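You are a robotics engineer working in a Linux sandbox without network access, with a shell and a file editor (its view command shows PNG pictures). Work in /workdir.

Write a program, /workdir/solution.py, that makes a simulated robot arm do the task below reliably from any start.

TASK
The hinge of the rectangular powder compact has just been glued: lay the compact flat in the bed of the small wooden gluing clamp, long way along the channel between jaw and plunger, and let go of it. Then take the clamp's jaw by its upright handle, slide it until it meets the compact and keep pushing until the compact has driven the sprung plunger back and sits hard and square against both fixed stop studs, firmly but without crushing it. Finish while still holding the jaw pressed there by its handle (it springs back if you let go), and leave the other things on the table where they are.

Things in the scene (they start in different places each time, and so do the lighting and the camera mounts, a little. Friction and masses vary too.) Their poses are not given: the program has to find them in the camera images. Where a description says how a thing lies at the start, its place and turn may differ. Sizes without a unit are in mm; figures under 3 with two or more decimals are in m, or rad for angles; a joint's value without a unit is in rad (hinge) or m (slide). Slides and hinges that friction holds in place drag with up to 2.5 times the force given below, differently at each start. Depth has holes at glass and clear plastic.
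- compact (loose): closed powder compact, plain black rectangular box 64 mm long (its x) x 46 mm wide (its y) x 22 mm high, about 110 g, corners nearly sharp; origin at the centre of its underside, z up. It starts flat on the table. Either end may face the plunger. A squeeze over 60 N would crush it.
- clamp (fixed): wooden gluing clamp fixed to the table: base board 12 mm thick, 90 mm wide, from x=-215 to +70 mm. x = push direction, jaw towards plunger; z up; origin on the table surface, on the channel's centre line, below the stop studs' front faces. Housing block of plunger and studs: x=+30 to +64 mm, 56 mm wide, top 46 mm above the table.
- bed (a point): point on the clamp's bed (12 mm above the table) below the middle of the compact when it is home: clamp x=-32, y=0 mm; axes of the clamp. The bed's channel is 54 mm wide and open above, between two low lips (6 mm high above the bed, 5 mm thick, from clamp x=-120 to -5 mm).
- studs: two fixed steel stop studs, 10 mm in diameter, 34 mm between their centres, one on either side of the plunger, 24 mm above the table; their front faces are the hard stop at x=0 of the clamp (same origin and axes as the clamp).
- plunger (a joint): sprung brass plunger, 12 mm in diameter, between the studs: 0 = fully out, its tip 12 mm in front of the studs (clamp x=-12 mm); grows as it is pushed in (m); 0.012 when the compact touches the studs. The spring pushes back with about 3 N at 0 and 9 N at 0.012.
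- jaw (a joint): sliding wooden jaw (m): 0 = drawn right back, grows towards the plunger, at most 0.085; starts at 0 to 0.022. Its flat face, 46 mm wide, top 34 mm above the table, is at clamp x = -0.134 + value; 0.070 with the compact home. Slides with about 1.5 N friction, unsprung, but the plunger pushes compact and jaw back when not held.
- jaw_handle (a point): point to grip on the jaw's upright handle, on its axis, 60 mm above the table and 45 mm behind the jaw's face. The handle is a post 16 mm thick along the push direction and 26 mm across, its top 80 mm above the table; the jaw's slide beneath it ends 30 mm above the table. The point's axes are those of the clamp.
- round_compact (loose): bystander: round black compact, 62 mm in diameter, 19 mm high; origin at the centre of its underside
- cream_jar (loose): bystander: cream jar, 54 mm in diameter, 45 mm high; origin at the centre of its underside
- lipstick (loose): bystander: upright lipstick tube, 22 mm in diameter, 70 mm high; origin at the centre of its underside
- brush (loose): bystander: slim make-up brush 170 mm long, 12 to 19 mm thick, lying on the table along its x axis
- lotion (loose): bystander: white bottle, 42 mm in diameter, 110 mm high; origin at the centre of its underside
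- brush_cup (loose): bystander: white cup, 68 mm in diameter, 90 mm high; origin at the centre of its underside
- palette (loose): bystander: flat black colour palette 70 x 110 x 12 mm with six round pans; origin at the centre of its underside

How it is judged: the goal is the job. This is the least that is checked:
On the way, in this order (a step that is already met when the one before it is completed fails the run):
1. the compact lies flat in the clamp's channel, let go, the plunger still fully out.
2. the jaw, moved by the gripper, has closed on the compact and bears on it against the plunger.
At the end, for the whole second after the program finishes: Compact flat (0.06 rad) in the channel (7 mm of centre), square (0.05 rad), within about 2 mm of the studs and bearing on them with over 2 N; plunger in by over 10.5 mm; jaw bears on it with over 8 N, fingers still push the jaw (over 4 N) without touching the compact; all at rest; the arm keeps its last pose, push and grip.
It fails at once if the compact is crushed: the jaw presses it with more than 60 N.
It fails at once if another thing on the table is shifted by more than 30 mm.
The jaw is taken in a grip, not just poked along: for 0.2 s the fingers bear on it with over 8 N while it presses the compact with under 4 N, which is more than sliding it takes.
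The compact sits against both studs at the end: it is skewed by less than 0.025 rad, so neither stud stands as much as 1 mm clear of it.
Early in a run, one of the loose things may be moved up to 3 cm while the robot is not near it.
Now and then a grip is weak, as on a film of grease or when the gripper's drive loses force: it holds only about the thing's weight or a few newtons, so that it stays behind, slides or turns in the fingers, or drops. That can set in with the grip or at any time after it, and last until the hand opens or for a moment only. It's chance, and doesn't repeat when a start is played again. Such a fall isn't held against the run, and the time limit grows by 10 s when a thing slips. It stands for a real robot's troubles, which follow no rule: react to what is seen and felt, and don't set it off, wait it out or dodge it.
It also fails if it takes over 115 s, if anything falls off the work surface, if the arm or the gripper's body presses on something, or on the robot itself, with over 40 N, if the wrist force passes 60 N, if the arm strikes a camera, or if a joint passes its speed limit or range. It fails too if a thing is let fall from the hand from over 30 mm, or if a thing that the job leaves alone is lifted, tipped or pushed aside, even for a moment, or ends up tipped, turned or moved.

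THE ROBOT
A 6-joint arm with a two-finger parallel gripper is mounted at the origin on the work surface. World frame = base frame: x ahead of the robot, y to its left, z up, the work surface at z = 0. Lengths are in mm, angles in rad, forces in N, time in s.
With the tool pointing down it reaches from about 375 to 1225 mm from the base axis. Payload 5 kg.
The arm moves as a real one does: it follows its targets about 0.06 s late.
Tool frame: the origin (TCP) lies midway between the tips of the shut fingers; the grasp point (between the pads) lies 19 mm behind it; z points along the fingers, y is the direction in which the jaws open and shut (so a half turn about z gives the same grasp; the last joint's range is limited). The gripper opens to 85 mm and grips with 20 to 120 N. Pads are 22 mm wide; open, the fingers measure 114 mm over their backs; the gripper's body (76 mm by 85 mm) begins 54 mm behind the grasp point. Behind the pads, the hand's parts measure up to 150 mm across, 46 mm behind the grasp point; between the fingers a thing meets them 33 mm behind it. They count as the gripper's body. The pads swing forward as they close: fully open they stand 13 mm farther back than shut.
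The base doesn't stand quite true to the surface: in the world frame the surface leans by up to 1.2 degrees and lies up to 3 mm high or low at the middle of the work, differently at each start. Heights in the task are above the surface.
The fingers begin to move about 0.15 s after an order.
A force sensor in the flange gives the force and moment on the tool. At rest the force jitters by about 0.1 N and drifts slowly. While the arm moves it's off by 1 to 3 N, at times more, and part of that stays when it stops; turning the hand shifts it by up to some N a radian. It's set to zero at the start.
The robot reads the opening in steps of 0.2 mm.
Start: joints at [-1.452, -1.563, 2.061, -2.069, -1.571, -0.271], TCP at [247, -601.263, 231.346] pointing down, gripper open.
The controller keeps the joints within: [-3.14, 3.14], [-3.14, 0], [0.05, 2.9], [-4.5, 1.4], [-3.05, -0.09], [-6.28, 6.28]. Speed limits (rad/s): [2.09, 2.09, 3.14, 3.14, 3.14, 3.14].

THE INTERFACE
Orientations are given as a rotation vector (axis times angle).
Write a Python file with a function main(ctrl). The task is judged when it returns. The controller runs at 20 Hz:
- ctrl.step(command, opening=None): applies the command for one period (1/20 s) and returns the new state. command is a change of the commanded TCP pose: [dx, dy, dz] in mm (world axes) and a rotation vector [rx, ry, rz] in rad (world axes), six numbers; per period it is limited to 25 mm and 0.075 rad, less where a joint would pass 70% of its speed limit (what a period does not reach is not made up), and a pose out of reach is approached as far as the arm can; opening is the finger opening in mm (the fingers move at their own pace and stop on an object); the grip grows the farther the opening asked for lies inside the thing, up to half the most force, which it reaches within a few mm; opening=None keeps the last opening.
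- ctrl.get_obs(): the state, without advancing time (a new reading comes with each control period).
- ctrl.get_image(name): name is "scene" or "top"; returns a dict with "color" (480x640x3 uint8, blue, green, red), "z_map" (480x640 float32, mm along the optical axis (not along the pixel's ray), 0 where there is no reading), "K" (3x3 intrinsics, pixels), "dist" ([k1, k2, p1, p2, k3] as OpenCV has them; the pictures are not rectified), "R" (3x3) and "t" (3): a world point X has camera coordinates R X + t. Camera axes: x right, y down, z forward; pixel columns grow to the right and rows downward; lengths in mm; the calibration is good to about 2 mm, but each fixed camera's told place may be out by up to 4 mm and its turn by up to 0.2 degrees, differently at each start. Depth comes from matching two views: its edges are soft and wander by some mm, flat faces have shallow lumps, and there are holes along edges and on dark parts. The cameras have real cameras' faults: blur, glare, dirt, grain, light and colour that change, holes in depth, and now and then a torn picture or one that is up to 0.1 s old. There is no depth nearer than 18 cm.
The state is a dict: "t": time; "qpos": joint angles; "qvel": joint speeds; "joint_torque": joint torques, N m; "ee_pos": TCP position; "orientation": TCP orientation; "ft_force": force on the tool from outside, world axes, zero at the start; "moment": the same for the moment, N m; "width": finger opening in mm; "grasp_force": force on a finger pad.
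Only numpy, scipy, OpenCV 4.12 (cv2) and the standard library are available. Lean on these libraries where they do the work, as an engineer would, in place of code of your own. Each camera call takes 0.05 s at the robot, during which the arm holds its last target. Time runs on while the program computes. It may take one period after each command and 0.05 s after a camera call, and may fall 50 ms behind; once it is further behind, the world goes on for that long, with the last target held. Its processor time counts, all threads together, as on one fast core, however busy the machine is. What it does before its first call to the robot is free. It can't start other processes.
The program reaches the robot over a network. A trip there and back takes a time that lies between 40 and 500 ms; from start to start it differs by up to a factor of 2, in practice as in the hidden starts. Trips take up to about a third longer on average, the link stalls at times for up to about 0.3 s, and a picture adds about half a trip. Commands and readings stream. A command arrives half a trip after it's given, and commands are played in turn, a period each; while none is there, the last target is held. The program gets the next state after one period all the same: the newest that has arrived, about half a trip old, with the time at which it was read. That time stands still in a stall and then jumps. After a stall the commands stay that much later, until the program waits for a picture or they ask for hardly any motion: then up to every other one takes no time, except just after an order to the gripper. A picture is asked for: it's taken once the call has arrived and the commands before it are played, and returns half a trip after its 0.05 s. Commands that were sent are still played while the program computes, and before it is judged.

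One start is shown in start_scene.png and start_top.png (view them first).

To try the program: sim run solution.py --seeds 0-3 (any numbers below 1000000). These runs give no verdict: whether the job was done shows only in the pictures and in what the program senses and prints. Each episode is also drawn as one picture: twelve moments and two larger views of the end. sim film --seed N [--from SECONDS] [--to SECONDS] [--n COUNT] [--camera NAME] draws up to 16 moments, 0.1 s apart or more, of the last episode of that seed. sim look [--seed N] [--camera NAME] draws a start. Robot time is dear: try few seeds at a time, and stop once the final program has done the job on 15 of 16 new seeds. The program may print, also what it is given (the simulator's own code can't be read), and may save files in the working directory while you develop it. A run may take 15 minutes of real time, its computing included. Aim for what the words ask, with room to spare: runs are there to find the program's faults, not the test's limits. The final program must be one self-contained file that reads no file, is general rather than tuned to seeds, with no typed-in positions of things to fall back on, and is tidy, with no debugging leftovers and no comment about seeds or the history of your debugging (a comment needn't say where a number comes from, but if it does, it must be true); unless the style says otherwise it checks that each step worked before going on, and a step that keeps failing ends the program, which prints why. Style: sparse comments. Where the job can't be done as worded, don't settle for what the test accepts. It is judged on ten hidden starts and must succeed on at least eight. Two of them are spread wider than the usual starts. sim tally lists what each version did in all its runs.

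View /workdir/start_scene.png

View /workdir/start_top.png

```bash
cd /workdir; ls -la; sim --help; sim run --help; sim look --help; sim film --help; nproc; python3 -c "import cv2,scipy,numpy;print(cv2.__version__,scipy.__version__,numpy.__version__)"
```

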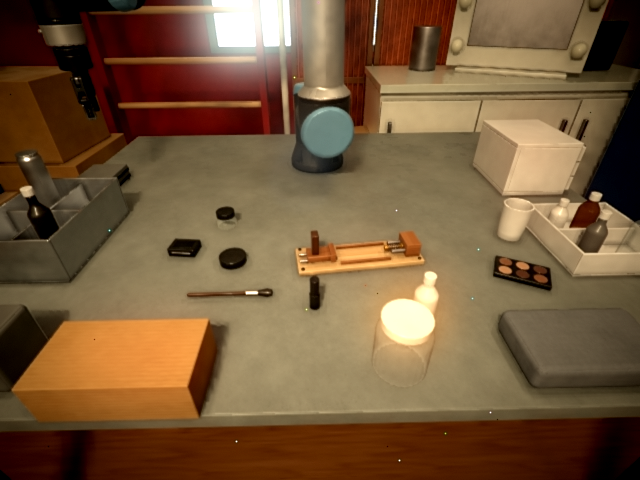

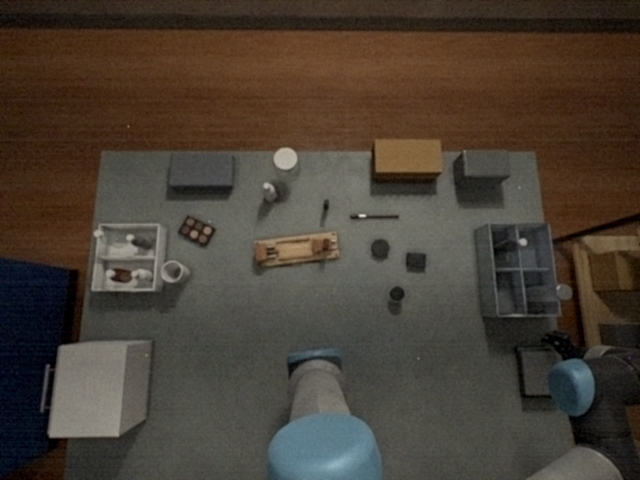

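```text
total 704
drwxr-xr-x  3 agent agent   4096 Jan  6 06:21 .
drwxr-xr-x 23 root  root    4096 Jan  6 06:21 ..
drwxr-xr-x  2 agent agent   4096 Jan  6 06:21 pics
-rw-r--r--  1 agent agent 332152 Jan  1  1970 start_scene.png
-rw-r--r--  1 agent agent 372059 Jan  1  1970 start_top.png
usage: sim [-h] {run,look,film,tally} ...

positional arguments:
  {run,look,film,tally}

options:
  -h, --help            show this help message and exit
usage: sim run [-h] [--seeds SEEDS] [--film] program

positional arguments:
  program

options:
  -h, --help     show this help message and exit
  --seeds SEEDS
  --film
usage: sim look [-h] [--seed SEED] [--camera CAMERA]

options:
  -h, --help       show this help message and exit
  --seed SEED
  --camera CAMERA
usage: sim film [-h] [--seed SEED] [--from START] [--to STOP] [--n N]
                [--camera CAMERA]

options:
  -h, --help       show this help message and exit
  --seed SEED
  --from START
  --to STOP
  --n N
  --camera CAMERA
4
4.12.0 1.16.1 2.3.5
```

```bash
cd /workdir; mkdir -p data; cat > cap.py <<'E'
import pickle, numpy as np, time, os
def main(ctrl):
    o=ctrl.get_obs(); print(o)
    d={'scene':[], 'top':[]}
    for i in range(5):
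        for n in d:
            d[n].append(ctrl.get_image(n))
        print(ctrl.get_obs()['t'])
    k=len(os.listdir('/workdir/data'))
    pickle.dump(d,open('/workdir/data/c_%d.pkl'%time.time_ns(),'wb'))
    for n in d: print({k:v for k,v in d[n][0].items() if k not in('color','z_map')})
E
sim run cap.py --seeds 0-5; ls -la data pics
```

```text
seed 0: ran (8.92 s)
  peaks (forces smoothed over 0.04 s; joint_speed as a share of its limit): {'wrist_N': 0.03, 'joint_speed': 0.0}
  printed:
    {'t': 0.0, 'qpos': array([-1.45201112, -1.56330602,  2.06122116, -2.06879583, -1.57079956,
           -0.27102879]), 'qvel': array([ 7.10291602e-04, -3.33336564e-04, -1.50225432e-03, -3.89661825e-04,
           -1.11425195e-03,  3.15584981e-05]), 'joint_torque': array([-3.89584573e-01, -4.13942319e+01, -4.16940867e+01, -4.13908181e+00,
            1.25326722e-03,  3.07283571e-03]), 'ee_pos': array([ 246.99154739, -601.25209402,  231.33626179]), 'orientation': array([ 2.60956341e+00, -1.74910485e+00,  8.24545997e-05]), 'ft_force': array([0., 0., 0.]), 'moment': array([-7.95415457e-05, -1.11917496e-03,  6.77000572e-04]), 'grasp_force': 0.0, 'width': 85.32000000000001}
    1.275
    2.75
    4.2167
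    5.7667
    7.3167
    {'K': array([[350.07333333,   0.        , 318.3       ],
           [  0.        , 350.07333333, 240.21333333],
           [  0.        ,   0.        ,   1.        ]]), 'dist': array([0., 0., 0., 0., 0.]), 'R': array([[ 0.05064342,  0.99858624,  0.0161485 ],
           [ 0.56616209, -0.01538535, -0.82415034],
           [-0.82273674,  0.05088046, -0.56614083]]), 't': array([ -45.36749561, -275.48888585, 1285.70069005])}
    {'K': array([[349.69333333,   0.        , 320.84666667],
           [  0.        , 349.48      , 244.40666667],
           [  0.        ,   0.        ,   1.        ]]), 'dist': array([0., 0., 0., 0., 0.]), 'R': array([[-0.00587344, -0.99994043, -0.00920001],
           [-0.98228637,  0.00749242, -0.18723608],
           [ 0.18729386,  0.00793732, -0.98227186]]), 't': array([   4.7055388 ,  587.84818211, 1098.73499402])}
seed 1: ran (6.92 s)
  peaks (forces smoothed over 0.04 s; joint_speed as a share of its limit): {'wrist_N': 0.03, 'joint_speed': 0.0}
  printed:
    {'t': 0.0, 'qpos': array([-1.45199768, -1.56329366,  2.0612024 , -2.06880929, -1.57079573,
           -0.27099332]), 'qvel': array([-0.00024231,  0.00022562, -0.00147301,  0.0005849 ,  0.00112501,
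            0.00107614]), 'joint_torque': array([ 6.95858720e-01, -4.21635033e+01, -4.14581630e+01, -4.11644434e+00,
            4.54813440e-02,  7.15714423e-03]), 'ee_pos': array([ 247.00252043, -601.26361589,  231.34180197]), 'orientation': array([ 2.60953369e+00, -1.74912659e+00,  1.07345945e-04]), 'ft_force': array([0., 0., 0.]), 'moment': array([0.01297187, 0.00864742, 0.00488794]), 'grasp_force': 0.0, 'width': 85.32000000000001}
    0.9583
    2.05
    3.125
    4.3083
    5.4583
    {'K': array([[350.07333333,   0.        , 318.3       ],
           [  0.        , 350.07333333, 240.21333333],
           [  0.        ,   0.        ,   1.        ]]), 'dist': array([0., 0., 0., 0., 0.]), 'R': array([[ 0.0979386 ,  0.99518046,  0.00488675],
           [ 0.5181033 , -0.04679437, -0.85403704],
           [-0.8496923 ,  0.08617503, -0.52018925]]), 't': array([ -82.15356629, -250.45315516, 1279.96156513])}
    {'K': array([[349.69333333,   0.        , 320.84666667],
           [  0.        , 349.48      , 244.40666667],
           [  0.        ,   0.        ,   1.        ]]), 'dist': array([0., 0., 0., 0., 0.]), 'R': array([[-0.0199172 , -0.99979983, -0.00189638],
           [-0.98359144,  0.01993441, -0.1793056 ],
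           [ 0.17930751, -0.00170601, -0.9837916 ]]), 't': array([  25.75750616,  587.27286245, 1125.71856753])}
seed 2: ran (6.72 s)
  peaks (forces smoothed over 0.04 s; joint_speed as a share of its limit): {'wrist_N': 0.03, 'joint_speed': 0.0}
  printed:
    {'t': 0.0, 'qpos': array([-1.4519796 , -1.56329318,  2.061211  , -2.06879715, -1.57081043,
           -0.27098233]), 'qvel': array([-2.52674850e-04, -4.82877295e-04,  1.10001342e-03,  3.93419774e-05,
            1.17246011e-03, -9.95427468e-04]), 'joint_torque': array([-6.46042174e-01, -4.12401266e+01, -4.17435453e+01, -4.14336675e+00,
           -6.75193611e-03, -5.63799634e-03]), 'ee_pos': array([ 247.00817014, -601.25137872,  231.33469856]), 'orientation': array([ 2.60954531e+00, -1.74912099e+00,  6.81134413e-05]), 'ft_force': array([0., 0., 0.]), 'moment': array([-0.00019913,  0.00188453,  0.00142111]), 'grasp_force': 0.0, 'width': 85.32000000000001}
    0.875
    2.0333
    3.175
    4.25
    5.25
    {'K': array([[350.07333333,   0.        , 318.3       ],
           [  0.        , 350.07333333, 240.21333333],
           [  0.        ,   0.        ,   1.        ]]), 'dist': array([0., 0., 0., 0., 0.]), 'R': array([[ 0.03644049,  0.99931373, -0.00664546],
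           [ 0.55820433, -0.02587007, -0.82930011],
           [-0.8289029 ,  0.02651058, -0.55876397]]), 't': array([ -20.75029282, -284.28250507, 1296.49440858])}
    {'K': array([[349.69333333,   0.        , 320.84666667],
           [  0.        , 349.48      , 244.40666667],
           [  0.        ,   0.        ,   1.        ]]), 'dist': array([0., 0., 0., 0., 0.]), 'R': array([[ 0.01461704, -0.99978665,  0.01459423],
           [-0.98094654, -0.01716644, -0.19351793],
           [ 0.19372718, -0.0114875 , -0.98098818]]), 't': array([  -7.2340996 ,  589.43435046, 1118.39650108])}
seed 3: ran (7.52 s)
  peaks (forces smoothed over 0.04 s; joint_speed as a share of its limit): {'wrist_N': 0.03, 'joint_speed': 0.0}
  printed:
    {'t': 0.0, 'qpos': array([-1.45199259, -1.56329563,  2.06119747, -2.06879851, -1.57077769,
           -0.2710004 ]), 'qvel': array([-5.41172347e-04,  6.81086497e-04,  4.03705387e-04,  7.93741283e-05,
            8.93841931e-05, -6.70249899e-04]), 'joint_torque': array([-9.58174847e-01, -4.19927040e+01, -4.15177535e+01, -4.11393946e+00,
           -3.43513586e-02, -1.07143781e-03]), 'ee_pos': array([ 247.01072218, -601.26129232,  231.34480834]), 'orientation': array([ 2.60955654e+00, -1.74911889e+00,  1.24870831e-04]), 'ft_force': array([0., 0., 0.]), 'moment': array([-0.01021204,  0.00159949,  0.00778489]), 'grasp_force': 0.0, 'width': 85.32000000000001}
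    1.0583
    2.3083
    3.5
    4.6917
    6.025
    {'K': array([[350.07333333,   0.        , 318.3       ],
           [  0.        , 350.07333333, 240.21333333],
           [  0.        ,   0.        ,   1.        ]]), 'dist': array([0., 0., 0., 0., 0.]), 'R': array([[ 5.59742556e-02,  9.98431892e-01,  8.00050785e-04],
           [ 5.73441808e-01, -3.14924076e-02, -8.18640777e-01],
           [-8.17331864e-01,  4.62815906e-02, -5.74305353e-01]]), 't': array([ -36.04782931, -295.03077376, 1288.8488226 ])}
    {'K': array([[349.69333333,   0.        , 320.84666667],
           [  0.        , 349.48      , 244.40666667],
           [  0.        ,   0.        ,   1.        ]]), 'dist': array([0., 0., 0., 0., 0.]), 'R': array([[ 0.02325542, -0.99964672, -0.01286944],
           [-0.98324917, -0.02054241, -0.18110513],
           [ 0.18077678,  0.01686554, -0.98337953]]), 't': array([  15.93241257,  568.01305289, 1122.84939765])}
seed 4: ran (9.71 s)
  peaks (forces smoothed over 0.04 s; joint_speed as a share of its limit): {'wrist_N': 0.04, 'joint_speed': 0.0}
  printed:
    {'t': 0.0, 'qpos': array([-1.45199459, -1.56329306,  2.06120717, -2.06878779, -1.57079305,
           -0.27100122]), 'qvel': array([ 8.48847320e-05,  6.66654949e-05, -1.16062446e-04, -4.07040081e-04,
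            3.70463432e-04,  2.29897780e-04]), 'joint_torque': array([ 6.00732419e-01, -4.24034193e+01, -4.14008077e+01, -4.10899274e+00,
            2.18789421e-02, -4.12771347e-03]), 'ee_pos': array([ 247.00409238, -601.25393772,  231.33587723]), 'orientation': array([ 2.60956168e+00, -1.74912458e+00,  8.30340780e-05]), 'ft_force': array([0., 0., 0.]), 'moment': array([ 0.00181154, -0.00338817,  0.01585499]), 'grasp_force': 0.0, 'width': 85.32000000000001}
    1.2583
    2.925
    4.6833
    6.4333
    8.0917
    {'K': array([[350.07333333,   0.        , 318.3       ],
           [  0.        , 350.07333333, 240.21333333],
           [  0.        ,   0.        ,   1.        ]]), 'dist': array([0., 0., 0., 0., 0.]), 'R': array([[ 0.05976676,  0.99813494, -0.01243323],
           [ 0.52068499, -0.04179974, -0.852725  ],
           [-0.85165432,  0.04449081, -0.52221211]]), 't': array([ -65.28981243, -233.94673868, 1305.89683092])}
    {'K': array([[349.69333333,   0.        , 320.84666667],
           [  0.        , 349.48      , 244.40666667],
           [  0.        ,   0.        ,   1.        ]]), 'dist': array([0., 0., 0., 0., 0.]), 'R': array([[ 0.0963394 , -0.99532933,  0.00618391],
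           [-0.97794676, -0.09580992, -0.18558177],
           [ 0.18530746,  0.0118313 , -0.98260937]]), 't': array([ -37.20866023,  589.85080912, 1129.17864314])}
seed 5: ran (9.07 s)
  peaks (forces smoothed over 0.04 s; joint_speed as a share of its limit): {'wrist_N': 0.04, 'joint_speed': 0.0}
  printed:
    {'t': 0.0, 'qpos': array([-1.45199153, -1.56330736,  2.06120375, -2.06881924, -1.57079034,
           -0.27101828]), 'qvel': array([ 0.00025186,  0.00123488, -0.0006456 , -0.00121197, -0.00047597,
            0.0003309 ]), 'joint_torque': array([-6.22241973e-01, -4.09801094e+01, -4.18354873e+01, -4.14462685e+00,
           -8.42233248e-03,  3.54813230e-03]), 'ee_pos': array([ 247.00793899, -601.26333587,  231.3507325 ]), 'orientation': array([ 2.60954976e+00, -1.74907854e+00,  1.36563548e-04]), 'ft_force': array([0., 0., 0.]), 'moment': array([-0.0152587 , -0.00536665, -0.00130178]), 'grasp_force': 0.0, 'width': 85.32000000000001}
    1.325
    2.8833
    4.3
    5.9583
    7.5417
    {'K': array([[350.07333333,   0.        , 318.3       ],
           [  0.        , 350.07333333, 240.21333333],
           [  0.        ,   0.        ,   1.        ]]), 'dist': array([0., 0., 0., 0., 0.]), 'R': array([[ 5.44993944e-02,  9.97878557e-01,  3.56118141e-02],
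           [ 5.50798070e-01, -2.95798318e-04, -8.34638483e-01],
           [-8.32857312e-01,  6.51022103e-02, -5.49645705e-01]]), 't': array([ -43.32791745, -268.59938537, 1286.09248555])}
    {'K': array([[349.69333333,   0.        , 320.84666667],
           [  0.        , 349.48      , 244.40666667],
           [  0.        ,   0.        ,   1.        ]]), 'dist': array([0., 0., 0., 0., 0.]), 'R': array([[-1.46782370e-02, -9.99892051e-01, -6.60514119e-04],
           [-9.83043143e-01,  1.45516505e-02, -1.82796141e-01],
           [ 1.82786020e-01, -2.03381120e-03, -9.83150616e-01]]), 't': array([  12.66263849,  578.66434843, 1113.02265038])}
6 run
data:
total 126056
drwxr-xr-x 2 agent agent     4096 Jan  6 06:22 .
drwxr-xr-x 4 agent agent     4096 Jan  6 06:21 ..
-rw-r--r-- 1 agent agent 21508657 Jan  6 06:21 c_1799216515127564082.pkl
-rw-r--r-- 1 agent agent 21508657 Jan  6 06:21 c_1799216518381875518.pkl
-rw-r--r-- 1 agent agent 21508657 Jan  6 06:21 c_1799216518945956345.pkl
-rw-r--r-- 1 agent agent 21508657 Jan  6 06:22 c_1799216521595528136.pkl
-rw-r--r-- 1 agent agent 21508657 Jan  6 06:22 c_1799216546178452411.pkl
-rw-r--r-- 1 agent agent 21508657 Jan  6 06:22 c_1799216546577131798.pkl

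pics:
total 8
drwxr-xr-x 2 agent agent 4096 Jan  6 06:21 .
drwxr-xr-x 4 agent agent 4096 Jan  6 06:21 ..
```

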